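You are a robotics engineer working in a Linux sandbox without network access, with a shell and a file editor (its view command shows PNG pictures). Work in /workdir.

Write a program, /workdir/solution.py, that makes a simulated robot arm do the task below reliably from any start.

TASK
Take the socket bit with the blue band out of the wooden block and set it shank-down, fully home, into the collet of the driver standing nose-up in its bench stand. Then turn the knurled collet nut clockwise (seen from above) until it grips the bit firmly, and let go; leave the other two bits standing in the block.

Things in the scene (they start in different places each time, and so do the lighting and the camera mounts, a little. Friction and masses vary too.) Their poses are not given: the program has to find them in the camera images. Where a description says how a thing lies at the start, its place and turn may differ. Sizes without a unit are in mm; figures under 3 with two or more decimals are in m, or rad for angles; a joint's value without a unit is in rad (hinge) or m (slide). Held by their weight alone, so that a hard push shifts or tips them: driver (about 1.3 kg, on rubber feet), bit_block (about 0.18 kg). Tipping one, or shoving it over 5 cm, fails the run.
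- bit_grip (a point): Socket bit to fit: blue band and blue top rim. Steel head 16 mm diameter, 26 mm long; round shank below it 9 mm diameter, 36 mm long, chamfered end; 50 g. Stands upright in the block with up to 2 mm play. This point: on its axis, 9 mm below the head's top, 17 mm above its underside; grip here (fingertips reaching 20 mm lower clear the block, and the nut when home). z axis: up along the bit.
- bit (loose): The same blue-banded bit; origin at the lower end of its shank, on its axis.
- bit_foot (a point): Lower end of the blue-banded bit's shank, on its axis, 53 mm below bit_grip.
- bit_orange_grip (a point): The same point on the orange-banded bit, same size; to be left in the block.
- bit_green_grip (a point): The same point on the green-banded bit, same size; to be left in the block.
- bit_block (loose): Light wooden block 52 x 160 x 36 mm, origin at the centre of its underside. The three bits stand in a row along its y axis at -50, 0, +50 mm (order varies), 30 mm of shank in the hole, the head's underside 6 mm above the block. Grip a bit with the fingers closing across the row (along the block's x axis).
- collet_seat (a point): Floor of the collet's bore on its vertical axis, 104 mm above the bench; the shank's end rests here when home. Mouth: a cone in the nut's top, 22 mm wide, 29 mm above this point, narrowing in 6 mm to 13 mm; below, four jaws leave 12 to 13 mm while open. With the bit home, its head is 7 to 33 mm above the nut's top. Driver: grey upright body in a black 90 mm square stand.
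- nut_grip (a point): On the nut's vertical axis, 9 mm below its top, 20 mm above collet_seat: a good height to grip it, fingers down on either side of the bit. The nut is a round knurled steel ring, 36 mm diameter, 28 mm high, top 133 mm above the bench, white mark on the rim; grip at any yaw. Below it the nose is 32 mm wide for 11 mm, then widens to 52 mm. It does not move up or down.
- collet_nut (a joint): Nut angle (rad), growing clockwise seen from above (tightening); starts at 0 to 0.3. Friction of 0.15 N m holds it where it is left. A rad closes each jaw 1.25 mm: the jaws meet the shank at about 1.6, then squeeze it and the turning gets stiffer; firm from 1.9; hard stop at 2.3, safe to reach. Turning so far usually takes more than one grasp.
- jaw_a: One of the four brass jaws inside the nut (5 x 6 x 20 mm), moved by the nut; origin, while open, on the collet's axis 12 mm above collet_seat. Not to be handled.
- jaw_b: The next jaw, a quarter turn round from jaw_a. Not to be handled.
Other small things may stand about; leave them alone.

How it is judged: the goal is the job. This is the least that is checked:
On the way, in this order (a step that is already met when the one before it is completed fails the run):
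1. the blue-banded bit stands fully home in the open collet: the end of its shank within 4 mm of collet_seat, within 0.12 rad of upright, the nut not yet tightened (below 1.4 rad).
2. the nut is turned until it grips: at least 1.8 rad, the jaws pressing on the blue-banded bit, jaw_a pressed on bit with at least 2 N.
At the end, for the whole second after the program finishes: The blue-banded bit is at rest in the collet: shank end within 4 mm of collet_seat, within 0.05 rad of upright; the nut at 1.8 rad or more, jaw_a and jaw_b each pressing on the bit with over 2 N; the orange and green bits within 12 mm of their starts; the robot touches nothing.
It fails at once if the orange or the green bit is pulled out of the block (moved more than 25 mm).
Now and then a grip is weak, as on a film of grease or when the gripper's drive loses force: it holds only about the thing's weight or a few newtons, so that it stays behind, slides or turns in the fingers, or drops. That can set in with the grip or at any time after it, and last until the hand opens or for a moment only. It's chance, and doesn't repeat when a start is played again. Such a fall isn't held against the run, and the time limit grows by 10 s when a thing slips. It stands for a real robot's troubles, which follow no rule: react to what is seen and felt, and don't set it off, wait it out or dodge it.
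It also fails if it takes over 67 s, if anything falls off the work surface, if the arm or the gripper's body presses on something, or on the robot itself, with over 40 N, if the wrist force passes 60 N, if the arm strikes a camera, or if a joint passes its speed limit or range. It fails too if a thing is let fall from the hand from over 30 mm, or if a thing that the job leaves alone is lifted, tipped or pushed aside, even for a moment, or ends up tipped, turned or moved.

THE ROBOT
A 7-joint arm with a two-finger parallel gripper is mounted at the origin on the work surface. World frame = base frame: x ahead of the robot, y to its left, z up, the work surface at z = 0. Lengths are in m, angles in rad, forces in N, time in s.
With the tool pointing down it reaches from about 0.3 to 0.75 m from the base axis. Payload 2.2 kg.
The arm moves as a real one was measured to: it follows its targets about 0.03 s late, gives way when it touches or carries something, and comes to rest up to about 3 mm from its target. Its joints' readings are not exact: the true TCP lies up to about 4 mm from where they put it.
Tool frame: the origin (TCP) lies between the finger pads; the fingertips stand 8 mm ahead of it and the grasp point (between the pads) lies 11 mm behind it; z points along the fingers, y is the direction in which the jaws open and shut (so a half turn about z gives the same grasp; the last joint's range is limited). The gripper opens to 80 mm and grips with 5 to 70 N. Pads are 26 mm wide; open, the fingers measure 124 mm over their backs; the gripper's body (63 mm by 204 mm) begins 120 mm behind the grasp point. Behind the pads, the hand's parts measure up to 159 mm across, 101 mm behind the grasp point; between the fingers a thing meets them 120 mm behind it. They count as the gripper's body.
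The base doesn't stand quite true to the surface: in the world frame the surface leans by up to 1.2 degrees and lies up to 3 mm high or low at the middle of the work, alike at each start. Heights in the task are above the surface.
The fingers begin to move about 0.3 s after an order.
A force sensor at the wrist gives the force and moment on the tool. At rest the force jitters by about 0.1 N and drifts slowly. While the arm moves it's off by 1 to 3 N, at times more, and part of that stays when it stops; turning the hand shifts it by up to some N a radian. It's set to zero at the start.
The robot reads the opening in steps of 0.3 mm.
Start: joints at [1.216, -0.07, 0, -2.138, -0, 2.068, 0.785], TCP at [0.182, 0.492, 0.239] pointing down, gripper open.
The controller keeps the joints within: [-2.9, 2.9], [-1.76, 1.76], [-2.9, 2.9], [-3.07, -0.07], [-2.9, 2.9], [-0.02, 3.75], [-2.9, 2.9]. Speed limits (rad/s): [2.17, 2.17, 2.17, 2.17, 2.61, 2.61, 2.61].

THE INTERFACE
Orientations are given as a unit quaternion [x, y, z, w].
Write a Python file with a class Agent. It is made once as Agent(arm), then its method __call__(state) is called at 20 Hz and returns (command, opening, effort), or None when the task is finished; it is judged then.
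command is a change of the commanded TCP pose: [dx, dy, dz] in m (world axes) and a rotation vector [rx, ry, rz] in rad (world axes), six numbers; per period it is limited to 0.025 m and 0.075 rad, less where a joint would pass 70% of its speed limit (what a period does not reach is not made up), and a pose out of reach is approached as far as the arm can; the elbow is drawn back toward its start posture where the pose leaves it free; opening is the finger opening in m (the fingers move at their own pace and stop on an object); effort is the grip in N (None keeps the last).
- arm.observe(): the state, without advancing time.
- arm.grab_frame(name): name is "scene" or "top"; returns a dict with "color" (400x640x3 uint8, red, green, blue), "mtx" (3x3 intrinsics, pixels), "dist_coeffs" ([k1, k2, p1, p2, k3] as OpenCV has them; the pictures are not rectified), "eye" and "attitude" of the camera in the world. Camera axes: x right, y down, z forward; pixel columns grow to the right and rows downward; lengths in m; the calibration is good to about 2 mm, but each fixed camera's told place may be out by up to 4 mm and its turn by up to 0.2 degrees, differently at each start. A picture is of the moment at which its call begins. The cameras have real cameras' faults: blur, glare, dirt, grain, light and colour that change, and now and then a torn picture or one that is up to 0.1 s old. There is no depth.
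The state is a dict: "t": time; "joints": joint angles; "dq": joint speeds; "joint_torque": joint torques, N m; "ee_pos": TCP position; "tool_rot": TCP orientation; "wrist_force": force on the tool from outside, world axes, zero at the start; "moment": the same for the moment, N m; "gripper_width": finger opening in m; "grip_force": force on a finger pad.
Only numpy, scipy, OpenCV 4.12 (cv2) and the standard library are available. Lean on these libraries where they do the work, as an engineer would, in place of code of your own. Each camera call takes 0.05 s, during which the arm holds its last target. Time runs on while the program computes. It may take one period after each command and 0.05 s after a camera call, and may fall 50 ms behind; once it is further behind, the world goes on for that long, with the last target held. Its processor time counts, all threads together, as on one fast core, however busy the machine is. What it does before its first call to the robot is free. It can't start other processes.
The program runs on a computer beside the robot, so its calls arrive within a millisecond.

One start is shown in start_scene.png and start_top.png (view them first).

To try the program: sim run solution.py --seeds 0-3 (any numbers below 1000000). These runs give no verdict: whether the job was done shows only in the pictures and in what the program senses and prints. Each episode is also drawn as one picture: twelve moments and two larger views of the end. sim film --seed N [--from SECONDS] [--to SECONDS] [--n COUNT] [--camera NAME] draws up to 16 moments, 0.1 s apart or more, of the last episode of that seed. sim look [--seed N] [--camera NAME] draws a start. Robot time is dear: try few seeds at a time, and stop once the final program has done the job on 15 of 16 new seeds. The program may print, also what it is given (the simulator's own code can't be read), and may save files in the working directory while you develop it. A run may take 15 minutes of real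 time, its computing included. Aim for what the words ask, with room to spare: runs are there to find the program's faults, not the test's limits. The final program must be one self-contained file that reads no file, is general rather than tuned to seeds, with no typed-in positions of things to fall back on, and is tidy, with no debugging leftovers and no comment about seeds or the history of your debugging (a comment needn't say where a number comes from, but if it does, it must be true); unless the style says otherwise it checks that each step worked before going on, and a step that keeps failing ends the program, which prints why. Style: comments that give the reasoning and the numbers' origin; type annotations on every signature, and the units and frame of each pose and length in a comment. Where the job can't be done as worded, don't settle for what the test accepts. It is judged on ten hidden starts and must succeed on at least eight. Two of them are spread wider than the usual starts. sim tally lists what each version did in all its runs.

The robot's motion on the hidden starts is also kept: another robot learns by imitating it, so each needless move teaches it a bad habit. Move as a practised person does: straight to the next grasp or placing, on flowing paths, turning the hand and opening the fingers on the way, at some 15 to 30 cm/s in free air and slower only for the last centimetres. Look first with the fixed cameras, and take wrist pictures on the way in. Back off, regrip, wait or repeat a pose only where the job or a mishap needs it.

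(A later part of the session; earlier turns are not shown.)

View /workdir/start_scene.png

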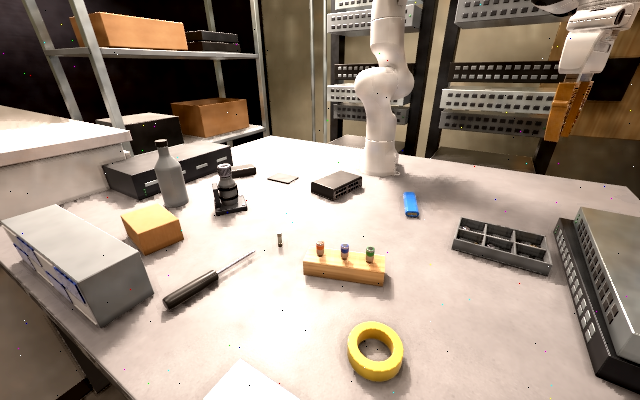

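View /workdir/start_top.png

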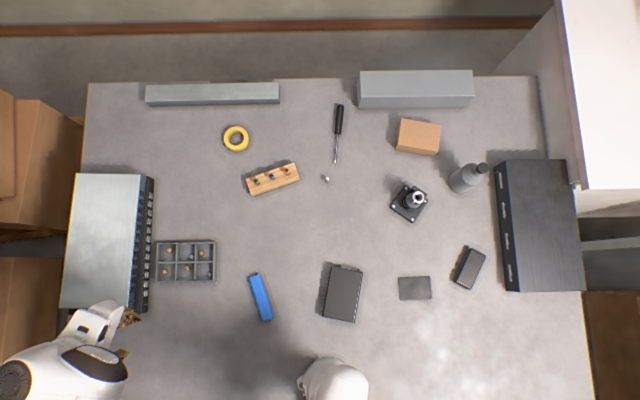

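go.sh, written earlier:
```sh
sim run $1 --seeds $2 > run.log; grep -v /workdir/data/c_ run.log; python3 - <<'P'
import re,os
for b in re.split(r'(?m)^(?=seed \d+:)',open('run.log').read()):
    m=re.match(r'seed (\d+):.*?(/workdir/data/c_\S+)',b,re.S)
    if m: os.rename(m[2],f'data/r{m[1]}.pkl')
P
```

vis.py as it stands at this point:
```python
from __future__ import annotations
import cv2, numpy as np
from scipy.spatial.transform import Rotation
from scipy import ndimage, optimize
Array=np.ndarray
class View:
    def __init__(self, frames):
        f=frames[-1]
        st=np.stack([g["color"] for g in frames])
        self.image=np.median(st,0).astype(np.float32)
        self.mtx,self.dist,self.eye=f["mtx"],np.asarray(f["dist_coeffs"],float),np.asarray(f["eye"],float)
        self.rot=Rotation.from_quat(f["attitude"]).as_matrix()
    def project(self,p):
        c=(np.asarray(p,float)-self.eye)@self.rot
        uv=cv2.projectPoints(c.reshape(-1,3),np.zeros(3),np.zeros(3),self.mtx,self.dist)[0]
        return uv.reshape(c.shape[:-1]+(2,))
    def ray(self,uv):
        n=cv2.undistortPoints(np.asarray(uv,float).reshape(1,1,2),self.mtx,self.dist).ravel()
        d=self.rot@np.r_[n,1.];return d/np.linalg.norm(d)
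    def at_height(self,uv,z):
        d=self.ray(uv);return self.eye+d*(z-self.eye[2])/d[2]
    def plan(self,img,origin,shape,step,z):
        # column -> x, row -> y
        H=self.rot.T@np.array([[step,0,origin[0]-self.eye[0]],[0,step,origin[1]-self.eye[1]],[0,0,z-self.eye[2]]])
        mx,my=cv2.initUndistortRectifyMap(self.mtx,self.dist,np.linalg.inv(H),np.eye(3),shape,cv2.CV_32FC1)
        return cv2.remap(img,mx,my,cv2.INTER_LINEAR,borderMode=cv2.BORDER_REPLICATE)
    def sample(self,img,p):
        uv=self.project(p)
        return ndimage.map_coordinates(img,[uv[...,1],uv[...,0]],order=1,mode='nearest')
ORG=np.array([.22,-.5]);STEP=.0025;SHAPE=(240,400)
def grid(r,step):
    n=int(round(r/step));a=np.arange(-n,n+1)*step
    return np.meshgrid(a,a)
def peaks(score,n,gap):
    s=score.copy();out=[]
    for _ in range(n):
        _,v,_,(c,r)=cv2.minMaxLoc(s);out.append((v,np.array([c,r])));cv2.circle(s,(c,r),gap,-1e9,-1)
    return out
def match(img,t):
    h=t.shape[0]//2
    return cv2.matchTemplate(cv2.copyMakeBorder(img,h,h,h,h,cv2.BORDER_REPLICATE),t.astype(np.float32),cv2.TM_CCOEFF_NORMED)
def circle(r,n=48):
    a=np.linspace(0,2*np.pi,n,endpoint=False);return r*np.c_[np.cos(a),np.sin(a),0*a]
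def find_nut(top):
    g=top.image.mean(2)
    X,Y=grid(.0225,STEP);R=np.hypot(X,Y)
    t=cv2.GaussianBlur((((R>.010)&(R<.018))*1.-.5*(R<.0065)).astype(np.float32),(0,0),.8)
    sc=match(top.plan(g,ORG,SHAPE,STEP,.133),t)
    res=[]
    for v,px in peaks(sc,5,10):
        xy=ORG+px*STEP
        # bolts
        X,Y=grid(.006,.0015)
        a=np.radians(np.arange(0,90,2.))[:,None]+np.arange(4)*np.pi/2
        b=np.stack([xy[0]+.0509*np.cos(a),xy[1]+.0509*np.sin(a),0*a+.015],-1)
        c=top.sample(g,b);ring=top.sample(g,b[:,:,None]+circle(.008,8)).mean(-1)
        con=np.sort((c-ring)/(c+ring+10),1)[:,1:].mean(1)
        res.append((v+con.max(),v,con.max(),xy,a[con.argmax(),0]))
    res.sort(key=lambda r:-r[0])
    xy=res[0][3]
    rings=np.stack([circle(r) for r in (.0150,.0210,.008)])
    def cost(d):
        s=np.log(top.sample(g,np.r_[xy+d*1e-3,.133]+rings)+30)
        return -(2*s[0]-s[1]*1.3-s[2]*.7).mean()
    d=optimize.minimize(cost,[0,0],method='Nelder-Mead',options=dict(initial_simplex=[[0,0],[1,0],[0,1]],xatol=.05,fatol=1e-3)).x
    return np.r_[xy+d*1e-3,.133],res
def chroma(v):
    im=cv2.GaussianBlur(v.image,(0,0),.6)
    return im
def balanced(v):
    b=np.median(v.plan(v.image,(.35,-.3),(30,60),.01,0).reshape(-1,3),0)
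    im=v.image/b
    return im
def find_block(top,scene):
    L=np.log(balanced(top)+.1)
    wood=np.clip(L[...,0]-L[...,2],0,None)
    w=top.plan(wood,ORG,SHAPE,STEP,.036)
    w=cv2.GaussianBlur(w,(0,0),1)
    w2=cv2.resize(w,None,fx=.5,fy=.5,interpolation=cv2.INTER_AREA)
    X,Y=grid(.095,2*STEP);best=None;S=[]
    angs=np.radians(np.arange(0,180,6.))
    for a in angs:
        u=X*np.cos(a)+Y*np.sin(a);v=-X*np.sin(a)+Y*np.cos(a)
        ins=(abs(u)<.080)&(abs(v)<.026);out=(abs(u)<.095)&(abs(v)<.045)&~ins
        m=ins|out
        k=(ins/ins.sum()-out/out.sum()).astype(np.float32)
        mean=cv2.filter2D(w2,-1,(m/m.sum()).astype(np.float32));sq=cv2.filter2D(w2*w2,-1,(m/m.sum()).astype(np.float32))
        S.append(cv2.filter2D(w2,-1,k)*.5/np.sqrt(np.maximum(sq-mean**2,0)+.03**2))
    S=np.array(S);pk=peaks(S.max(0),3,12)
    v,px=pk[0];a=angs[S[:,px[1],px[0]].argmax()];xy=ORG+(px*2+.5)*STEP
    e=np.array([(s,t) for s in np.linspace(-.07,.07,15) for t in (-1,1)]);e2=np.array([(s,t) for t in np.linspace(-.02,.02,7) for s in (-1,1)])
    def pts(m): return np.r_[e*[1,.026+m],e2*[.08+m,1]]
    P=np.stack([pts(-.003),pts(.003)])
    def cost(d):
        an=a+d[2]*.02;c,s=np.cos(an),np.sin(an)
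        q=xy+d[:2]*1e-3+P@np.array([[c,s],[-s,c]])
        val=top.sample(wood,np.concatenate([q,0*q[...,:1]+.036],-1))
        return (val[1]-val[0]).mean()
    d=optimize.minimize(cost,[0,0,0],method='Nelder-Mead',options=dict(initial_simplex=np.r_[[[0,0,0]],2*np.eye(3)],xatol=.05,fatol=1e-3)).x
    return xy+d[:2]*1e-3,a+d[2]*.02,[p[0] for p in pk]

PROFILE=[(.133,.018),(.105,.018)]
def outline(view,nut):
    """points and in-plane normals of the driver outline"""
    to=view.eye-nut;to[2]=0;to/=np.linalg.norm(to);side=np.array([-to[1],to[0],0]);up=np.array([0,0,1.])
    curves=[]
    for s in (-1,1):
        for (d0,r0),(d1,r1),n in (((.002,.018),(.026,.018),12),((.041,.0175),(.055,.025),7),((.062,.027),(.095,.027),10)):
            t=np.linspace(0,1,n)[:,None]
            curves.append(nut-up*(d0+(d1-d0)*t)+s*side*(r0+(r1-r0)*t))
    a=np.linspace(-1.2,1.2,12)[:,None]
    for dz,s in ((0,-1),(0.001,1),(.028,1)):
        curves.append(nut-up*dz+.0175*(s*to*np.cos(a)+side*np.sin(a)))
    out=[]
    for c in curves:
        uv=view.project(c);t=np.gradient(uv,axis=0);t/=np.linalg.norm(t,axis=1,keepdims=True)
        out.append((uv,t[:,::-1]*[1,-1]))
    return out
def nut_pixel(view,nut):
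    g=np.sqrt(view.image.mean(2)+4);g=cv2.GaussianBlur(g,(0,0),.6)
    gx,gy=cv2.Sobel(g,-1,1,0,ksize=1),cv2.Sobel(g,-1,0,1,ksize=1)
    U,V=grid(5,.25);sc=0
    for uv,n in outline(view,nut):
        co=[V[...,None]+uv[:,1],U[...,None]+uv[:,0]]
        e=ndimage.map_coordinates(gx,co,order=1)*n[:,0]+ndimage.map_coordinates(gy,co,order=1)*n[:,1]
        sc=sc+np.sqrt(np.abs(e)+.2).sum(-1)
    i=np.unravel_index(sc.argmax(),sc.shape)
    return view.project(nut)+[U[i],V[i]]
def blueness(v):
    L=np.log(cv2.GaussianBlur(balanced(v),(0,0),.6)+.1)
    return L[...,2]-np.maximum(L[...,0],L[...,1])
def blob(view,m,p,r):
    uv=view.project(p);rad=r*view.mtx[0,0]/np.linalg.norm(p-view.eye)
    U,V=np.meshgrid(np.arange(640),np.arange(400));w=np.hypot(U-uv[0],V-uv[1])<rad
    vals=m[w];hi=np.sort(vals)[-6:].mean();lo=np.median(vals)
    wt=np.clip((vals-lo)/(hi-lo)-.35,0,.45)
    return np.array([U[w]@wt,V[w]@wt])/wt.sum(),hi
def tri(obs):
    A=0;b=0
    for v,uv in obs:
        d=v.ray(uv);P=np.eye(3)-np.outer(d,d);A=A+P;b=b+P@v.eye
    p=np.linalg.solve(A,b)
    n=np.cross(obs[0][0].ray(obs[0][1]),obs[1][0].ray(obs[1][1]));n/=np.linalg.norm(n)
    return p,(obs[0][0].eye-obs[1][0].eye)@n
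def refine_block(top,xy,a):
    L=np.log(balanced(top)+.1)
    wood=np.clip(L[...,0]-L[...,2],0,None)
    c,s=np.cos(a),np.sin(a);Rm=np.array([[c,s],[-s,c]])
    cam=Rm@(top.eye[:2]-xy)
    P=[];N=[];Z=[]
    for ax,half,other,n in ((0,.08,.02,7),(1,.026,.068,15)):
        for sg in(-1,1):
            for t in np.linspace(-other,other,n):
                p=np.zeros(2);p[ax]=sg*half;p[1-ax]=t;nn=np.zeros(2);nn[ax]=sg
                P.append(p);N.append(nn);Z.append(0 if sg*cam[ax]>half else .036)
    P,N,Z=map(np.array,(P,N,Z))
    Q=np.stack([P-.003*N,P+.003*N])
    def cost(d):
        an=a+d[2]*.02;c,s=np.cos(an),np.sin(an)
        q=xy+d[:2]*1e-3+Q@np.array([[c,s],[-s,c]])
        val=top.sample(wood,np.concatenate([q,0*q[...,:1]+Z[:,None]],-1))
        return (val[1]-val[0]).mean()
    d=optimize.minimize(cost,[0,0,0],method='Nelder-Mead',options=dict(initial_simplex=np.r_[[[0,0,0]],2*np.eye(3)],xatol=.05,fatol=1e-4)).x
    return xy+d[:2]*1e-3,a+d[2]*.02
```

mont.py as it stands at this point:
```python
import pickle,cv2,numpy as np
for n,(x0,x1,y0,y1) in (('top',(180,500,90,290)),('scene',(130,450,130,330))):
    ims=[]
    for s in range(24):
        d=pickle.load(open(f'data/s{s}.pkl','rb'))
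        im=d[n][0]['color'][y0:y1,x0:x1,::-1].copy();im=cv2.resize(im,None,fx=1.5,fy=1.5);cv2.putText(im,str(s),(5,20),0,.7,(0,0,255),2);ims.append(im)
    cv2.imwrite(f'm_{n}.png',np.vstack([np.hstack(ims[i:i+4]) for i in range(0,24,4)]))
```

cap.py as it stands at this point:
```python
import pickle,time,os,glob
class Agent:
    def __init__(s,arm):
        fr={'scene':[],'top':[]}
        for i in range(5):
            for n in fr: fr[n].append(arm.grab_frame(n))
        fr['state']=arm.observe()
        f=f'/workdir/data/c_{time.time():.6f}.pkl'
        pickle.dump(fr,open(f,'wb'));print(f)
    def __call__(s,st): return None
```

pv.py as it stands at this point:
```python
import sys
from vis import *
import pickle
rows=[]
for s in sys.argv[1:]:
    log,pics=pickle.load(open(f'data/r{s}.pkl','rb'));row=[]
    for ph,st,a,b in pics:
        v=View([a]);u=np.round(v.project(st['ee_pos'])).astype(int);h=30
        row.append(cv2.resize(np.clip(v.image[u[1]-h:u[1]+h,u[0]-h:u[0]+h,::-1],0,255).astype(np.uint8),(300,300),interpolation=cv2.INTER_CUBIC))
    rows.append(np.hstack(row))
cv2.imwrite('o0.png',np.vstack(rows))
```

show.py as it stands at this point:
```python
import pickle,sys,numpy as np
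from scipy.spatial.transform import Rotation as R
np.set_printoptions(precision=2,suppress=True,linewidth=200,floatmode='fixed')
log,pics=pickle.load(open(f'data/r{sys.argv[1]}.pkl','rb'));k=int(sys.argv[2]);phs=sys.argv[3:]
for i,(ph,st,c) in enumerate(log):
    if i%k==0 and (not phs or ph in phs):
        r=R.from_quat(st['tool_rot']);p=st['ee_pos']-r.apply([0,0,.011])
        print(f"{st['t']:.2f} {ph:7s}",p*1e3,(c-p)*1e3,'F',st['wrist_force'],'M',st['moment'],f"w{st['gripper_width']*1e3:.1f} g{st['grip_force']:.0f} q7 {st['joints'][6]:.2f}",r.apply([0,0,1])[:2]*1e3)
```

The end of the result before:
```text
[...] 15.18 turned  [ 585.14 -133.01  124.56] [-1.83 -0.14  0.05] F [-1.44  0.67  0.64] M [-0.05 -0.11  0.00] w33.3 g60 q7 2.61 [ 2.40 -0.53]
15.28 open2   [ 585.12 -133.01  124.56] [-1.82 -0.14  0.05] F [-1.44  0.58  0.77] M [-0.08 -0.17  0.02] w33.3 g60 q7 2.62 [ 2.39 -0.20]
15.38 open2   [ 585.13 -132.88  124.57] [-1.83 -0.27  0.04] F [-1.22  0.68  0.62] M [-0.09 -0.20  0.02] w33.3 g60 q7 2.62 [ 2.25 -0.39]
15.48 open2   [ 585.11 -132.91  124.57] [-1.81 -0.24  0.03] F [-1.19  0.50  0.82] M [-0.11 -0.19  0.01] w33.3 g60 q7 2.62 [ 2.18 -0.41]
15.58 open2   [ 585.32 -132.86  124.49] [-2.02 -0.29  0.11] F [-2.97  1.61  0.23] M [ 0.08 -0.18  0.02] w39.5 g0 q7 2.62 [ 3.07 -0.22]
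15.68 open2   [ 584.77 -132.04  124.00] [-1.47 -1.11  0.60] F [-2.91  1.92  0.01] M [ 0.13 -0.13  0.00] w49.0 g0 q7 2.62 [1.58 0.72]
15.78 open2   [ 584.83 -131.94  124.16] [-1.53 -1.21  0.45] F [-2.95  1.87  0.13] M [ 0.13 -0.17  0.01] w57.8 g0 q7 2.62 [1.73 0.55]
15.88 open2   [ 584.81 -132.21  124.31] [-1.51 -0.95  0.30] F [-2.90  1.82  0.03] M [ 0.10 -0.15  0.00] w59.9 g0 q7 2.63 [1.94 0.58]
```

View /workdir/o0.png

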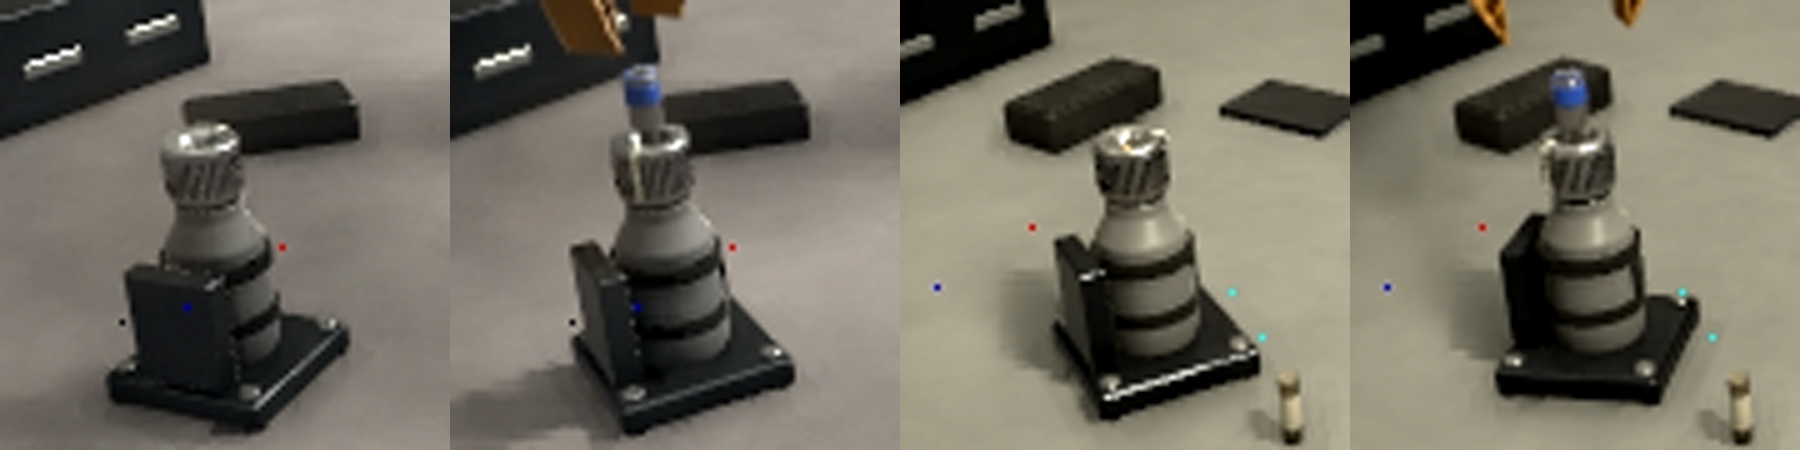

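```bash
cd /workdir; cat > solution.py <<'E'
"""Fit the blue-banded socket bit into the driver's collet and tighten the nut.

The two fixed cameras find the bit and the nut to a few millimetres; the wrist sensor does the
rest: it steers the shank down the collet's cone and tells when the nut is at its stop.

Unless a comment says otherwise, points are in the world frame, lengths in m, angles in rad,
forces in N, moments in N m, times in s, and pixels are (column, row). The hand's position is
always that of its grasp point, between the pads.
"""
from __future__ import annotations

from dataclasses import dataclass
from typing import Any, Generator, Optional

import cv2
import numpy as np
from scipy import fft, ndimage, optimize
from scipy.interpolate import BPoly
from scipy.spatial.transform import Rotation

Array = np.ndarray
Command = tuple[Array, float, float]  # pose change (m, rad; world axes), opening (m), grip (N)
Steps = Generator[Command, None, Any]  # a motion: one command per period

DT = 0.05
UP = np.array([0.0, 0.0, 1.0])

# Sizes from the task description; heights are above the bench.
BLOCK_LENGTH, BLOCK_WIDTH, BLOCK_TOP = 0.160, 0.052, 0.036
HOLE_PITCH = 0.050
GRIP_ABOVE_FOOT = 0.053  # bit_grip above the shank's end; the band lies about at bit_grip
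GRIP_IN_BLOCK = 0.059  # height of bit_grip with the bit in the block
NUT_TOP, NUT_RADIUS, NUT_HEIGHT = 0.133, 0.018, 0.028
BORE_DEPTH = 0.029  # from the nut's top to the seat
NUT_TRAVEL = 2.3  # the most that the nut can turn before its hard stop
TCP_AHEAD = 0.011  # TCP ahead of the grasp point along the fingers
WRIST_LIMIT = 2.8  # last joint: 0.1 short of its range

# The part of the bench that is searched, as a map: the arm's reach ahead of it, with a margin.
MAP_ORIGIN = np.array([0.22, -0.50])  # world x, y of map cell (0, 0)
MAP_SIZE = np.array([0.60, 1.00])

# The hand. Grips are taken a little high, which leaves the fingertips room for a height error.
GRIP_RAISE = 0.003
BIT_OPENING, NUT_OPENING = 0.044, 0.056  # 14 and 10 mm of room on either side
BIT_EFFORT, NUT_EFFORT = 40.0, 60.0
BIT_WIDTHS = (0.0095, 0.019)  # readings that mean "holding the head" (the pads give some 3 mm)
NUT_WIDTHS = (0.029, 0.039)
FINGER_DELAY = 0.3
LEVER = 0.30  # wrist moment per newton of side force at the fingers, measured in contact

CRUISE, CREEP = 0.27, 0.035  # m/s in free air and where a touch is expected
SPEED_UP, SLOW_DOWN = 0.7, 0.45  # m/s^2; harder braking makes the arm overshoot
TRIES = 4  # for each step


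class Failure(Exception):
    """A step that cannot be done; the message says why."""


# ---------------------------------------------------------------------------------- seeing


class View:
    """One camera's picture with its geometry."""

    def __init__(self, frames: list[dict[str, Any]]) -> None:
        """The median of three frames drops a torn one and some of the grain."""
        a, b, c = (frame["color"] for frame in frames)
        median = np.maximum(np.minimum(a, b), np.minimum(np.maximum(a, b), c))
        self.image = median.astype(np.float32)
        self.grey = cv2.cvtColor(self.image, cv2.COLOR_RGB2GRAY)
        self.mtx = np.asarray(frames[0]["mtx"], float)
        self.dist = np.asarray(frames[0]["dist_coeffs"], float)
        self.eye = np.asarray(frames[0]["eye"], float)
        self.rot = Rotation.from_quat(frames[0]["attitude"]).as_matrix()  # camera to world
        # The bench is grey and fills most of the map, so its median is the light's colour.
        light = np.median(self.plan(self.image, 0.0, 0.02).reshape(-1, 3), axis=0)
        balanced = cv2.GaussianBlur(self.image, (0, 0), 0.6) / np.maximum(light, 1.0)
        red, green, blue = cv2.split(cv2.log(balanced + 0.1))
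        self.blueness = blue - np.maximum(red, green)  # log ratios: alike in light and shade
        self.warmth = np.maximum(red - blue, 0.0)

    def project(self, points: Array) -> Array:
        """Pixels (..., 2) of world points (..., 3)."""
        local = (points - self.eye) @ self.rot
        pixels, _ = cv2.projectPoints(local.reshape(-1, 3), np.zeros(3), np.zeros(3), self.mtx, self.dist)
        return pixels.reshape(local.shape[:-1] + (2,))

    def ray(self, pixel: Array) -> Array:
        """Unit direction, in world axes, in which a pixel looks."""
        x, y = cv2.undistortPoints(np.reshape(pixel, (1, 1, 2)), self.mtx, self.dist).ravel()
        direction = self.rot @ np.array([x, y, 1.0])
        return direction / np.linalg.norm(direction)

    def at_height(self, pixel: Array, height: float) -> Array:
        """World point that a pixel shows, if it lies at world z = height."""
        direction = self.ray(pixel)
        return self.eye + direction * (height - self.eye[2]) / direction[2]

    def scale(self, point: Array) -> float:
        """Pixels per metre at a world point."""
        return float(self.mtx[0, 0] / ((point - self.eye) @ self.rot[:, 2]))

    def plan(self, layer: Array, height: float, cell: float) -> Array:
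        """A picture layer as a map of the plane z = height: columns along x, rows along y."""
        corner = np.append(MAP_ORIGIN, height) - self.eye
        cell_to_ray = self.rot.T @ np.column_stack([[cell, 0, 0], [0, cell, 0], corner])
        size = tuple(int(n) for n in np.round(MAP_SIZE / cell))
        maps = cv2.initUndistortRectifyMap(
            self.mtx, self.dist, np.linalg.inv(cell_to_ray), np.eye(3), size, cv2.CV_32FC1)
        return cv2.remap(layer, *maps, cv2.INTER_LINEAR, borderMode=cv2.BORDER_REPLICATE)

    def sample(self, layer: Array, points: Array) -> Array:
        """A picture layer's values at world points (..., 3)."""
        return interpolate(layer, self.project(points))


@dataclass
class Layout:
    """Where things stand at the start (world frame)."""

    bit: Array  # bit_grip of the blue bit
    row: float  # direction of the block's row of holes, from world x; known up to a half turn
    nut: Array  # centre of the nut's top


def interpolate(layer: Array, pixels: Array) -> Array:
    """A picture layer's values at fractional pixels (..., 2)."""
    return ndimage.map_coordinates(layer, [pixels[..., 1], pixels[..., 0]], order=1, mode="nearest")


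def heading(angle: float | Array) -> Array:
    """Level unit vector(s) at an angle from world x."""
    return np.stack([np.cos(angle), np.sin(angle), np.zeros_like(angle)], axis=-1)


def circle(radius: float, count: int) -> Array:
    """Points on a level circle about the origin."""
    return radius * heading(np.linspace(0.0, 2 * np.pi, count, endpoint=False))


def grid(reach: float, step: float) -> tuple[Array, Array]:
    """Coordinates of a square grid from -reach to +reach, in the unit of the arguments."""
    count = round(reach / step)
    axis = np.arange(-count, count + 1) * step
    return tuple(np.meshgrid(axis, axis))


def peaks(score: Array, count: int, gap: int) -> list[tuple[float, Array]]:
    """The highest (value, cell) of a score map, at least `gap` cells apart."""
    score, found = score.astype(np.float32), []
    for _ in range(count):
        _, value, _, cell = cv2.minMaxLoc(score)
        found.append((value, np.array(cell)))
        cv2.circle(score, cell, gap, -np.inf, -1)
    return found


def find_nut(top: View) -> Array:
    """Centre of the nut's top as the top camera sees it, at its nominal height.

    It is a bright ring round a dark bore, amid the four bright bolts of the black stand.
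    """
    cell = 0.0025
    radius = np.hypot(*grid(0.0225, cell))
    ring = ((radius > 0.010) & (radius < NUT_RADIUS)) - 0.5 * (radius < 0.0065)
    ring = cv2.GaussianBlur(ring.astype(np.float32), (0, 0), 0.8)
    match = cv2.matchTemplate(top.plan(top.grey, NUT_TOP, cell), ring, cv2.TM_CCOEFF_NORMED)

    # The bolts, measured in the pictures: 51 mm from the axis, 15 mm up. The nut may hide one.
    turns = np.radians(np.arange(0.0, 90.0, 2.0))[:, None] + np.arange(4) * np.pi / 2
    candidates = []
    for value, index in peaks(match, 5, 10):
        centre = np.append(MAP_ORIGIN + (index + len(ring) // 2) * cell, NUT_TOP)
        bolts = centre + 0.051 * heading(turns) + (0.015 - NUT_TOP) * UP
        on = top.sample(top.grey, bolts)
        around = top.sample(top.grey, bolts[:, :, None] + circle(0.008, 8)).mean(axis=-1)
        contrast = np.sort((on - around) / (on + around + 10.0), axis=1)[:, 1:].mean(axis=1)
        candidates.append((value + contrast.max(), centre))
    score, centre = max(candidates, key=lambda candidate: candidate[0])
    if score < 0.75:  # the driver scores about 1.0 to 1.4, other things up to about 0.65
        raise Failure("the driver is not to be seen")

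    circles = np.stack([circle(r, 48) for r in (0.008, 0.015, 0.021)])  # bore, ring, outside

    def misfit(shift_mm: Array) -> float:
        light = np.log(top.sample(top.grey, centre + np.append(shift_mm, 0) / 1000 + circles) + 30.0)
        return float(light.mean(axis=1) @ [0.7, -2.0, 1.3])

    options = {"initial_simplex": [[0, 0], [1, 0], [0, 1]], "xatol": 0.05, "fatol": 1e-3}
    shift_mm = optimize.minimize(misfit, [0, 0], method="Nelder-Mead", options=options).x
    return centre + np.append(shift_mm, 0) / 1000


def nut_from_side(scene: View, nut: Array) -> Array:
    """Pixel of the nut's top centre in the scene camera, searched near the world point `nut`.

    The outline of the nut, cone and body is slid over the picture's edges.
    """
    toward = (scene.eye - nut) * [1, 1, 0]
    toward /= np.linalg.norm(toward)
    side = np.cross(UP, toward)
    curves = []
    # Flanks as (depth below the nut's top, radius) at both ends: nut, cone, body.
    for start, end, count in (((0.002, NUT_RADIUS), (0.026, NUT_RADIUS), 12),
                              ((0.041, 0.0175), (0.055, 0.025), 8),
                              ((0.062, 0.027), (0.095, 0.027), 8)):
        depth, radius = np.linspace(start, end, count).T[..., None]
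        curves += [nut - depth * UP + sign * radius * side for sign in (-1, 1)]
    arc = np.linspace(-1.2, 1.2, 12)[:, None]
    for depth, sign in ((0.0, -1), (0.001, 1), (NUT_HEIGHT, 1)):  # far and near rim, lower edge
        curves.append(nut - depth * UP + 0.0175 * (sign * toward * np.cos(arc) + side * np.sin(arc)))

    light = cv2.GaussianBlur(np.sqrt(scene.grey + 4.0), (0, 0), 0.6)
    slope_u, slope_v = cv2.Sobel(light, -1, 1, 0, ksize=1), cv2.Sobel(light, -1, 0, 1, ksize=1)
    shifts = np.stack(grid(5.0, 0.25), axis=-1).reshape(-1, 2)  # pixels
    score = np.zeros(len(shifts))
    for curve in curves:
        pixels = scene.project(curve)
        along = np.gradient(pixels, axis=0)
        along /= np.linalg.norm(along, axis=1, keepdims=True)
        moved = shifts[:, None] + pixels
        edge = interpolate(slope_u, moved) * along[:, 1] - interpolate(slope_v, moved) * along[:, 0]
        # A true edge keeps its sign along the curve; the root keeps one strong edge from ruling.
        score += np.abs((edge / np.sqrt(np.abs(edge) + 0.2)).sum(axis=1))
    return scene.project(nut) + shifts[score.argmax()]


def find_blocks(top: View) -> list[tuple[float, Array, float]]:
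    """Likely places of the block, as (match, centre on the bench, direction of its length)."""
    cell = 0.005
    wood = top.plan(cv2.GaussianBlur(top.warmth, (0, 0), 0.8), BLOCK_TOP, cell)
    x, y = grid(0.105, cell)
    half = len(x) // 2
    shape = [fft.next_fast_len(n + 2 * half, real=True) for n in wood.shape]
    spectra = fft.rfft2(np.stack([wood, wood ** 2]), shape)

    def mean_under(mask: Array, spectrum: Array) -> Array:
        full = fft.irfft2(spectrum * fft.rfft2((mask / mask.sum()).astype(np.float32), shape), shape)
        return full[..., half:half + wood.shape[0], half:half + wood.shape[1]]

    # Correlation of the map with a warm rectangle in a grey frame, for each direction.
    angles, scores = np.radians(np.arange(0.0, 180.0, 5.0)), []
    for angle in angles:
        along = np.abs(x * np.cos(angle) + y * np.sin(angle)) - BLOCK_LENGTH / 2
        across = np.abs(y * np.cos(angle) - x * np.sin(angle)) - BLOCK_WIDTH / 2
        outside = np.maximum(along, across) - 0.003  # colour bleeds a pixel past the edges
        inner = mean_under(outside < 0, spectra)
        frame = mean_under((outside >= 0) & (outside < 0.017), spectra)
        mean, square = (inner + frame) / 2
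        scores.append((inner[0] - frame[0]) / 2 / np.sqrt(np.maximum(square - mean ** 2, 0) + 0.03 ** 2))
    scores = np.array(scores)
    return [(value, np.append(MAP_ORIGIN + index * cell, 0.0), angles[scores[:, index[1], index[0]].argmax()])
            for value, index in peaks(scores.max(axis=0), 3, 12)]


def blue_spot(view: View, point: Array, reach: float = 0.017) -> tuple[Array, float, bool]:
    """The blue patch within `reach` of a world point: (pixel, peak blueness, stands alone)."""
    radius = reach * view.scale(point)
    offsets = np.stack(grid(np.ceil(radius), 1.0), axis=-1).reshape(-1, 2)
    offsets = offsets[np.linalg.norm(offsets, axis=1) <= radius]
    pixels = np.round(view.project(point)) + offsets
    values = interpolate(view.blueness, pixels)
    peak, ground = np.sort(values)[-6:].mean(), np.percentile(values, 40)
    weights = np.clip((values - ground) / (peak - ground + 1e-6) - 0.35, 1e-9, 0.45)
    pixel = weights @ pixels / weights.sum()
    # The band is 16 mm wide: blue further than 13 mm from the centre belongs to something else.
    stray = np.linalg.norm(pixels - pixel, axis=1) > 0.013 * view.scale(point)
    return pixel, float(peak), bool(weights[stray].sum() < 0.08 * weights.sum())


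def triangulate(sightings: list[tuple[View, Array]], height: float) -> Array:
    """World point nearest to the rays through the given pixels and to its nominal height.

    The rays are good to about 2.5 mm and the bench's height to about 3 mm, hence the weight.
    """
    normal, right = 0.7 * np.outer(UP, UP), 0.7 * height * UP
    for view, pixel in sightings:
        direction = view.ray(pixel)
        across = np.eye(3) - np.outer(direction, direction)
        normal, right = normal + across, right + across @ view.eye
    return np.linalg.solve(normal, right)


def survey(top: View, scene: View) -> Layout:
    """Find the nut and the blue bit in the block."""
    nut_from_top = find_nut(top)
    nut = triangulate([(top, top.project(nut_from_top)), (scene, nut_from_side(scene, nut_from_top))], NUT_TOP)

    for match, centre, row in find_blocks(top):
        holes = [centre + k * HOLE_PITCH * heading(row) + GRIP_IN_BLOCK * UP for k in (-1, 0, 1)]
        # The top camera counts double: from the side, something blue may lie behind another bit.
        blue = [2 * blue_spot(top, hole)[1] + blue_spot(scene, hole)[1] for hole in holes]
        second, first = np.argsort(blue)[1:]
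        if match > 0.5 and blue[first] > 0.1 and blue[first] - blue[second] > 0.25:
            break
    else:
        raise Failure("no block with a blue bit is to be seen")

    # From above it is the rim that shows, some 5 mm higher than the band.
    top_pixel = blue_spot(top, holes[first])[0]
    top_pixel = blue_spot(top, top.at_height(top_pixel, GRIP_IN_BLOCK))[0]
    bit = top.at_height(top_pixel, GRIP_IN_BLOCK + 0.005) - 0.005 * UP
    shift = nut - nut_from_top  # the cameras disagree much alike all over the bench
    scene_pixel, blueness, alone = blue_spot(scene, bit + 2 * shift)
    if alone and blueness > 0.1:
        bit = triangulate([(top, top.project(bit)), (scene, scene_pixel)], GRIP_IN_BLOCK)
    else:
        bit = bit + shift
    return Layout(bit, float(row), nut)


# ---------------------------------------------------------------------------------- moving


def pointing_down(yaw: float) -> Rotation:
    """Tool orientation with the fingers down and the tool's x axis at `yaw` from world x."""
    return Rotation.from_euler("xz", [np.pi, yaw])


def bezier(*points: Array) -> Array:
    """A smooth path (world points) from the first control point to the last."""
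    return BPoly(np.array(points)[:, None], [0, 1])(np.linspace(0, 1, 60))


class Hand:
    """Turns wanted poses of the grasp point into the arm's commands, and reads its senses."""

    def __init__(self, state: dict[str, Any]) -> None:
        self.state = state
        self.rot = Rotation.from_quat(state["tool_rot"])  # commanded orientation
        self.aim = self.position  # commanded grasp point
        self.opening = float(state["gripper_width"])
        self.effort = BIT_EFFORT

    @property
    def position(self) -> Array:
        """Measured grasp point."""
        return self.state["ee_pos"] - Rotation.from_quat(self.state["tool_rot"]).apply(TCP_AHEAD * UP)

    @property
    def width(self) -> float:
        """Measured finger opening."""
        return float(self.state["gripper_width"])

    @property
    def wrist(self) -> float:
        """Angle of the last joint; it grows as the hand turns clockwise seen from above."""
        return float(self.state["joints"][6])

    @property
    def load(self) -> Array:
        """[force x, y, z, moment z] on the fingers in world axes, with the sensor's offset.

        The side forces are taken from the moments: over a turn of the nut the force readings
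        drift by up to 10 N, those from the moments by about 1 N.
        """
        moment = self.state["moment"]
        return np.array([-moment[1] / LEVER, moment[0] / LEVER, self.state["wrist_force"][2], moment[2]])

    def holds(self, widths: tuple[float, float]) -> bool:
        """Whether the fingers press on something of the expected width."""
        return widths[0] < self.width < widths[1] and self.state["grip_force"] > 0.5 * self.effort

    def step(self, aim: Optional[Array] = None, rot: Optional[Rotation] = None) -> Command:
        """The command that sets a new wanted pose; what is not given stays."""
        aim = self.aim if aim is None else aim
        rot = self.rot if rot is None else rot
        shift = aim - self.aim + rot.apply(TCP_AHEAD * UP) - self.rot.apply(TCP_AHEAD * UP)
        command = np.concatenate([shift, (rot * self.rot.inv()).as_rotvec()])
        self.aim, self.rot = aim, rot
        return command, self.opening, self.effort

    def glide(self, path: Array, rot: Optional[Rotation] = None, end_speed: float = 0.0,
              close_on_arrival: bool = False) -> Steps:
        """Follow a path (world points) from the present aim, turning to `rot` on the way."""
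        path = np.vstack([self.aim, path])
        marks = np.append(0.0, np.cumsum(np.linalg.norm(np.diff(path, axis=0), axis=1)))
        length, start = marks[-1], self.rot
        turn = np.zeros(3) if rot is None else (rot * start.inv()).as_rotvec()
        # The turn ends at 85 % of the way and peaks at 1.5 times its mean rate: keep to 1.2 rad/s.
        top_speed = min(CRUISE, 1.2 * 0.85 * length / (1.5 * np.linalg.norm(turn) + 1e-9))
        done = speed = 0.0
        while done < length:
            left = length - done
            braking = min(np.sqrt(2 * SLOW_DOWN * left + end_speed ** 2), 5.0 * left + max(end_speed, 0.015))
            speed = min(top_speed, speed + SPEED_UP * DT, braking)
            done = min(length, done + speed * DT)
            if close_on_arrival and left < 0.008:  # about the fingers' delay before the end
                self.opening = 0.0
            share = min(1.0, done / (0.85 * length))
            point = np.array([np.interp(done, marks, axis) for axis in path.T])
            yield self.step(point, Rotation.from_rotvec(turn * share ** 2 * (3 - 2 * share)) * start)

    def give_way(self, load: Array) -> Array:
        """A period's sideways step that relieves a side force; the arm's stiffness is 1 to 2 N/mm."""
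        return np.clip(0.00025 * np.append(load[:2], 0.0), -0.001, 0.001)

    def release(self, opening: float, clear: float) -> Steps:
        """Open to `opening`, holding still until the fingers are `clear` apart."""
        self.opening = opening
        for _ in range(round(2.0 / DT)):
            if self.width > clear:
                return
            yield self.step()
        raise Failure("the fingers do not open")


# ---------------------------------------------------------------------------------- the job


class Agent:
    """Runs the job as a generator that yields one command per period."""

    def __init__(self, arm: Any) -> None:
        self.arm = arm
        self.hand = Hand(arm.observe())
        self.steps = self.job()

    def __call__(self, state: dict[str, Any]) -> Optional[Command]:
        self.hand.state = state
        try:
            return next(self.steps, None)
        except Failure as failure:
            print(f"Stopped: {failure}.")
            return None

    def look(self, name: str) -> View:
        """A picture from one camera; the arm stands still for it."""
        return View([self.arm.grab_frame(name) for _ in range(3)])

    def job(self) -> Steps:
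        """The whole task."""
        self.layout = layout = survey(self.look("top"), self.look("scene"))
        yield from self.pick(layout)
        yield from self.carry(layout)
        yield from self.insert(layout)
        yield from self.tighten(layout)

    def grasp_yaw(self, layout: Layout) -> float:
        """Yaw that closes the fingers across the row and leaves the wrist room for the nut."""
        def wrist_at(point: Array, yaw: float) -> float:
            return np.pi / 4 + np.arctan2(point[1], point[0]) - yaw
        return min((layout.row + k * np.pi for k in (-1, 0, 1)), key=lambda yaw: abs(wrist_at(layout.nut, yaw) + 1.1))

    def pick(self, layout: Layout) -> Steps:
        hand = self.hand
        grip = layout.bit + GRIP_RAISE * UP
        hand.opening = BIT_OPENING
        over = (hand.aim + grip) / 2 * [1, 1, 0] + hand.aim[2] * UP
        path = np.vstack([bezier(hand.aim, over, grip + 0.14 * UP, grip + 0.04 * UP), grip])
        yield from hand.glide(path, pointing_down(self.grasp_yaw(layout)), close_on_arrival=True)
        for _ in range(round(1.5 / DT)):
            if hand.state["grip_force"] > 0.8 * hand.effort or hand.width < 0.005:
                break
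            yield hand.step(hand.aim + (0.25 * (grip - hand.position) if hand.width > 0.03 else 0))
        self.trim = hand.aim - hand.position

    def carry(self, layout: Layout) -> Steps:
        hand = self.hand
        hover = layout.nut + (GRIP_ABOVE_FOOT + GRIP_RAISE + 0.014) * UP
        out = hand.aim + 0.036 * UP
        yield from hand.glide(bezier(out, out + 0.15 * UP, hover + 0.055 * UP, hover), end_speed=CREEP)

    def insert(self, layout: Layout) -> Steps:
        hand = self.hand
        samples = []
        for _ in range(5):
            yield hand.step(hand.aim + 0.25 * (layout.nut - hand.position) * [1, 1, 0] - CREEP * DT * UP)
            samples.append(hand.load)
        zero = np.mean(samples[2:], axis=0)
        heights = []
        for _ in range(100):
            load = hand.load - zero
            heights.append(hand.position[2])
            if len(heights) > 5 and load[2] > 2 and heights[-5] - heights[-1] < 0.0005:
                break
            push = np.clip(1 - load[2] / 4.0, -0.5, 1.0)
            yield hand.step(hand.aim + hand.give_way(load) * (np.hypot(*load[:2]) > 0.5) - push * CREEP * DT * UP)
        print("seat", hand.position - layout.nut, hand.width)

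    def tighten(self, layout: Layout) -> Steps:
        hand = self.hand
        hand.aim_z = hand.position[2]
        hand.opening = NUT_OPENING
        yield hand.step(np.append(hand.aim[:2], hand.position[2]))
        yield from hand.release(NUT_OPENING, 0.044)
        hand.effort = NUT_EFFORT
        yield from hand.glide(np.append(hand.aim[:2], layout.nut[2] - 0.009 + 0.002), close_on_arrival=True)
        samples = []
        for _ in range(round(1.5 / DT)):
            if hand.width > 0.048:
                samples.append(hand.load)
            zero = np.mean(samples[-3:], axis=0)
            if hand.state["grip_force"] > 0.8 * hand.effort:
                break
            yield hand.step(hand.aim + hand.give_way(hand.load - zero))
        turned, rate, torques, orbit = 0.0, 0.0, [], np.zeros(3)
        while hand.wrist < WRIST_LIMIT:
            load = hand.load - zero
            torques.append(load[3])
            if len(torques) > 6 and (load[3] > 0.47 or load[3] > max(0.33, np.median(torques[-6:-1]) + 0.12)):
                break
            rate = min(rate + 0.2, 1.1 if turned < 1.8 else 0.6)
            turn = Rotation.from_rotvec(-rate * DT * UP)
            turned += rate * DT
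            give = hand.give_way(load)
            orbit = turn.apply(orbit) + 0.1 * give
            press = np.clip((load[2] - 16.0) * 0.0002, -0.0015, 0.0015)
            yield hand.step(hand.aim + give + orbit + press * UP, turn * hand.rot)
        print("turned", turned, torques[-5:])
        hand.opening = NUT_OPENING
        yield hand.step(rot=Rotation.from_rotvec(0.03 * UP) * hand.rot)
        for _ in range(5):
            load = hand.load - zero
            yield hand.step(hand.aim + hand.give_way(load) + load[2] * 0.00025 * UP)
        yield from hand.release(NUT_OPENING, 0.046)
        yield from hand.glide(hand.aim + 0.085 * UP)
E
cat > t5.py <<'E'
from solution import *
import pickle,time,glob,re,solution
np.set_printoptions(precision=1,suppress=True,linewidth=200)
R=[]
for s in sorted(int(re.findall(r'\d+',f)[0]) for f in glob.glob('data/s*.pkl')):
    d=pickle.load(open(f'data/s{s}.pkl','rb'));t=time.process_time()
    top,sc=View(d['top'][:3]),View(d['scene'][:3]);L=survey(top,sc);t=time.process_time()-t
    n=find_nut(top);b=find_blocks(top)
    holes=[b[0][1]+k*.05*heading(b[0][2])+.059*UP for k in(-1,0,1)]
    print(s,L.nut*1e3,(L.nut-n)*1e3,L.bit*1e3,round(L.row,2),round((L.nut[2]-L.bit[2]-.074)*1e3,1),np.array([x[0] for x in b])*100,np.array([2*blue_spot(top,h)[1]+blue_spot(sc,h)[1] for h in holes])*100,blue_spot(sc,L.bit)[2],round(t,2))
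E
python3 t5.py
```

```text
0 [ 452.6 -125.2  137.5] [-1.8  0.5  4.5] [662.  212.1  61.1] 1.75 2.4 [85.7 55.3 49.7] [-22.6 -63.7  91.9] True 0.26
1 [ 605.7 -166.7  130.1] [ 3.6 -2.4 -2.9] [570.   34.2  57.2] 1.57 -1.1 [84.5 58.7 46.4] [107.9 -40.8 -64.4] True 0.29
2 [ 597.8 -118.7  132.1] [-1.7  2.5 -0.9] [557.8 139.   58.6] 0.7 -0.4 [87.3 56.5 48.6] [-42.9  91.6 -99.7] True 0.28
3 [ 424.8 -123.9  133.1] [-1.1  1.5  0.1] [461.6  33.8  58.4] 1.22 0.7 [89.6 60.8 48.2] [ 59.1 -60.7 -88. ] True 0.24
4 [ 647.5 -278.9  131.5] [ 1.8 -1.  -1.5] [657.  249.8  58.7] 1.22 -1.2 [89.1 59.1 47. ] [-93.2  55.2 -53.3] True 0.26
5 [457.9 -16.6 132.9] [ 0.7 -1.1 -0.1] [447.7 121.1  59.2] 0.87 -0.3 [85.5 60.3 46.6] [111.9 -63.3 -31.6] True 0.29
6 [ 416.9 -150.7  133. ] [-0. -0. -0.] [534.7 258.2  56.6] 1.48 2.4 [88.4 62.2 48.7] [-38.8  53.9 -76.9] True 0.29
7 [ 442.3 -133.6  133.9] [-1.3  1.4  0.9] [611.7 141.8  57.9] 1.83 2.0 [85.5 58.2 47.8] [104.6 -55.6 -77.5] True 0.28
8 [510.7 -78.2 130.8] [ 0.3  0.7 -2.2] [560.7  58.   56.3] 1.31 0.5 [89.1 52.9 47.4] [113.1 -46.2 -94.5] True 0.29
9 [ 608.7 -255.7  132.5] [-1.8  1.8 -0.5] [505.3 203.3  60.5] 2.01 -2.0 [80.2 64.3 48. ] [-22.7 -33.6 143.1] True 0.28
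10 [ 626.7 -308.9  131.1] [ 0.4  0.1 -1.9] [535.2  97.5  58.4] 1.83 -1.2 [88.3 59.1 45.8] [111.1 -41.3 -88.8] True 0.3
11 [ 431.8 -216.1  132.1] [ 0.7 -0.6 -0.9] [505.2 315.6  57.7] 0.96 0.3 [71.8 70.6 50.8] [  0.6 -51.7  98.9] True 0.18
12 [511.9   0.3 130.7] [ 0.3  1.3 -2.3] [526.7 143.   58.8] 1.31 -2.2 [88.3 57.  46.4] [ 58.2 -91.2 -38.3] True 0.2
13 [596.8  -7.4 133.3] [-1.   1.1  0.3] [506.9 293.2  60.4] 1.31 -1.1 [86.  67.7 45.9] [ -9.8  84.5 -49.5] True 0.19
14 [ 660.7 -205.7  130.3] [ 1.5 -0.3 -2.7] [627.6 189.   58.2] 2.27 -1.9 [83.9 56.3 44.4] [120.6 -29.4 -61.3] True 0.22
15 [673.9 -51.1 130.2] [ 1.7  0.2 -2.8] [429.  145.4  59.3] 1.57 -3.1 [86.4 57.6 47.4] [131.7 -32.4 -54.9] True 0.2
16 [ 656.5 -127.2  129.2] [ 0.9  1.3 -3.8] [654.2  34.4  54.4] 1.48 0.8 [85.  59.5 48.5] [ 95.7 -88.6 -33.5] True 0.21
17 [ 590.9 -170.2  130.4] [ 3.9 -3.1 -2.6] [407.1 173.6  58.4] 1.75 -2.0 [88.5 56.6 47.1] [-79.8 -33.4  98.2] True 0.3
18 [ 411.5 -247.5  126.3] [-0.   1.2 -6.7] [631.3  68.3  56.8] 1.31 -4.5 [86.5 62.9 45.4] [107.6 -35.2 -77.9] True 0.31
19 [ 600.5 -183.   133.4] [-0.8  0.7  0.4] [537.7 153.7  60. ] 1.13 -0.6 [88.7 57.3 47.4] [-77.9 -46.   92.2] True 0.2
20 [ 453.3 -290.6  131.7] [-0.2  0.5 -1.3] [624.1 113.8  56.7] 1.92 1.0 [85.8 54.9 44.7] [-41.8 -78.6 165.1] True 0.21
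21 [ 457.5 -114.5  135.7] [-0.6 -0.4  2.7] [651.2 228.7  61.2] 1.13 0.5 [86.3 54.9 48. ] [-23.  -64.3  96.8] True 0.21
22 [ 445.3 -173.3  132.3] [-1.2  1.8 -0.7] [632.6 315.6  58.5] 1.83 -0.2 [78.6 60.6 51.7] [-41.7 -24.6  83.4] True 0.21
23 [ 545.6 -189.2  136. ] [-2.9  2.1  3. ] [654.  231.2  57.2] 0.87 4.8 [88.  53.6 47.2] [-43.  -77.8 125.6] True 0.19
```

```bash
cd /workdir; cat > devtail.py <<'E'

import pickle,time
_A=Agent
class Agent(_A):
    def __init__(s,arm):
        s.log=[];s.pics=[];super().__init__(arm)
    def look(s,name):
        fr=[s.arm.grab_frame(name) for _ in range(3)];s.pics.append((name,s.hand.state,fr));return View(fr)
    def __call__(s,st):
        g=s.steps;names=[]
        while g is not None and hasattr(g,'gi_code'): names.append(g.gi_code.co_name);g=g.gi_yieldfrom
        s.log.append(('/'.join(names[1:]),st,s.hand.aim.copy()))
        r=super().__call__(st)
        if r is None:
            s.look('scene')
            f=f'/workdir/data/c_{time.time():.6f}.pkl';pickle.dump((s.log,s.pics),open(f,'wb'));print(f)
        return r
E
cat > dev.sh <<'E'
cat solution.py devtail.py $2 > dev.py; bash go.sh dev.py $1 | grep -v -e drawn -e printed:
E
sed -i 's/(not phs or ph in phs)/(not phs or any(p in ph for p in phs))/' show.py
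cat > orb.py <<'E'
import pickle,sys
from solution import *
np.set_printoptions(precision=1,suppress=True,linewidth=200)
for s in sys.argv[1:]:
    log,pics=pickle.load(open(f'data/r{s}.pkl','rb'))
    top,sc=View(pics[0][2]),View(pics[1][2]);L=survey(top,sc);n=find_nut(top)
    T=[st for ph,st,c in log if 'tighten' in ph or 'turn' in ph]
    T=[st for st in T if st['grip_force']>40 and st['gripper_width']>.03 and st['wrist_force'][2]>10]
    if len(T)<10: print(s,'-');continue
    P=np.array([st['ee_pos'][:2] for st in T]);a=np.array([np.arctan2(*Rotation.from_quat(st['tool_rot']).apply([1,0,0])[[1,0]]) for st in T])
    z=P[:,0]+1j*P[:,1];A=np.c_[np.ones(len(z)),np.exp(1j*a)];c=np.linalg.lstsq(A,z,rcond=None)[0]
    C=np.array([c[0].real,c[0].imag]);ns=sc.at_height(nut_from_side(sc,n),.133)
    print(s,'nut',L.nut*1e3,'yaw',round(a[0],2),'centre-fused',(C-L.nut[:2])*1e3,'-top',(C-n[:2])*1e3,'-scene',(C-ns[:2])*1e3,'off',np.array([c[1].real,c[1].imag])*1e3,'res',round(np.abs(A@c-z).std()*1e3,2))
E
bash dev.sh 3-8; python3 orb.py 3 4 5 6 7 8
```

```text
seed 3: ran (13.27 s, 0.07 s of it while the program computed)
  peaks (forces smoothed over 0.04 s; joint_speed as a share of its limit): {'wrist_N': 17.21, 'joint_speed': 0.42}
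    seat [-0.00017622  0.00174325  0.02605995] 0.012641999999999999
    turned 2.064999999999999 [np.float64(0.24098380013294832), np.float64(0.23113397599649074), np.float64(0.24596389837015295), np.float64(0.3589764325406175), np.float64(0.5243825998100698)]
seed 4: ran (14.57 s, 0.07 s of it while the program computed)
  peaks (forces smoothed over 0.04 s; joint_speed as a share of its limit): {'wrist_N': 16.88, 'joint_speed': 0.41}
    seat [ 0.00034308 -0.00039679  0.0272817 ] 0.012641999999999999
    turned 2.1549999999999985 [np.float64(0.18201053593001748), np.float64(0.18619633592168233), np.float64(0.20126041711909126), np.float64(0.200638938119253), np.float64(0.47232915708202156)]
seed 5: ran (14.4 s)
  peaks (forces smoothed over 0.04 s; joint_speed as a share of its limit): {'wrist_N': 16.71, 'joint_speed': 0.43}
    seat [ 6.96657558e-04 -3.00994083e-05  2.59519843e-02] 0.012641999999999999
    turned 2.994999999999993 [np.float64(0.21353629526112905), np.float64(0.23401247723544513), np.float64(0.22895472686584883), np.float64(0.23390580068723182), np.float64(0.24926518372312811)]
seed 6: ran (13.82 s, 0.07 s of it while the program computed)
  peaks (forces smoothed over 0.04 s; joint_speed as a share of its limit): {'wrist_N': 17.07, 'joint_speed': 0.42}
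    seat [-0.00010714  0.00319835  0.02492338] 0.012641999999999999
    turned 2.0349999999999993 [np.float64(0.4553378709218702), np.float64(0.43767172609959987), np.float64(0.4528650707200201), np.float64(0.46245535744909444), np.float64(0.4736473874924577)]
seed 7: ran (14.2 s)
  peaks (forces smoothed over 0.04 s; joint_speed as a share of its limit): {'wrist_N': 17.04, 'joint_speed': 0.43}
    seat [-3.03195455e-04  1.22756602e-05  2.67222615e-02] 0.012641999999999999
    turned 2.3049999999999975 [np.float64(0.20252950506551765), np.float64(0.21296749942540777), np.float64(0.22938906968739944), np.float64(0.2589590060937706), np.float64(0.6543018324756305)]
seed 8: ran (13.65 s)
  peaks (forces smoothed over 0.04 s; joint_speed as a share of its limit): {'wrist_N': 17.38, 'joint_speed': 0.43}
    seat [-0.0005826   0.00139746  0.02633741] 0.012641999999999999
    turned 2.3049999999999975 [np.float64(0.23015813103846244), np.float64(0.22719572472041016), np.float64(0.22503513286173513), np.float64(0.23232232611765816), np.float64(0.5483256938824189)]
6 run
3 nut [ 424.8 -123.9  133.1] yaw 1.18 centre-fused [-4.4  0.7] -top [-5.4  2.2] -scene [-3.4 -0.9] off [ 2.3 -0.1] res 0.09
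4 nut [ 647.4 -278.9  131.5] yaw 1.09 centre-fused [ 0.8 -0. ] -top [ 2.6 -1.1] -scene [-3.6 -4.6] off [-0.4 -0.2] res 0.06
5 nut [458.  -17.  133.2] yaw 0.83 centre-fused [-6.  -1.3] -top [-5.2 -2.8] -scene [-5.7  0.8] off [4.6 0.7] res 1.27
6 nut [ 416.9 -150.8  133. ] yaw 1.4 centre-fused [-1.9  1.8] -top [-1.9  1.8] -scene [-1.9  1.8] off [ 1.8 -0. ] res 0.09
7 nut [ 442.3 -133.6  133.9] yaw 1.79 centre-fused [-2.2 -0.1] -top [-3.4  1.3] -scene [2. 1.] off [ 0.3 -0. ] res 0.09
8 nut [510.7 -78.2 130.8] yaw 1.23 centre-fused [-4.1  0.8] -top [-3.9  1.5] -scene [-12.9  -6.9] off [ 1.4 -0.2] res 0.07
```

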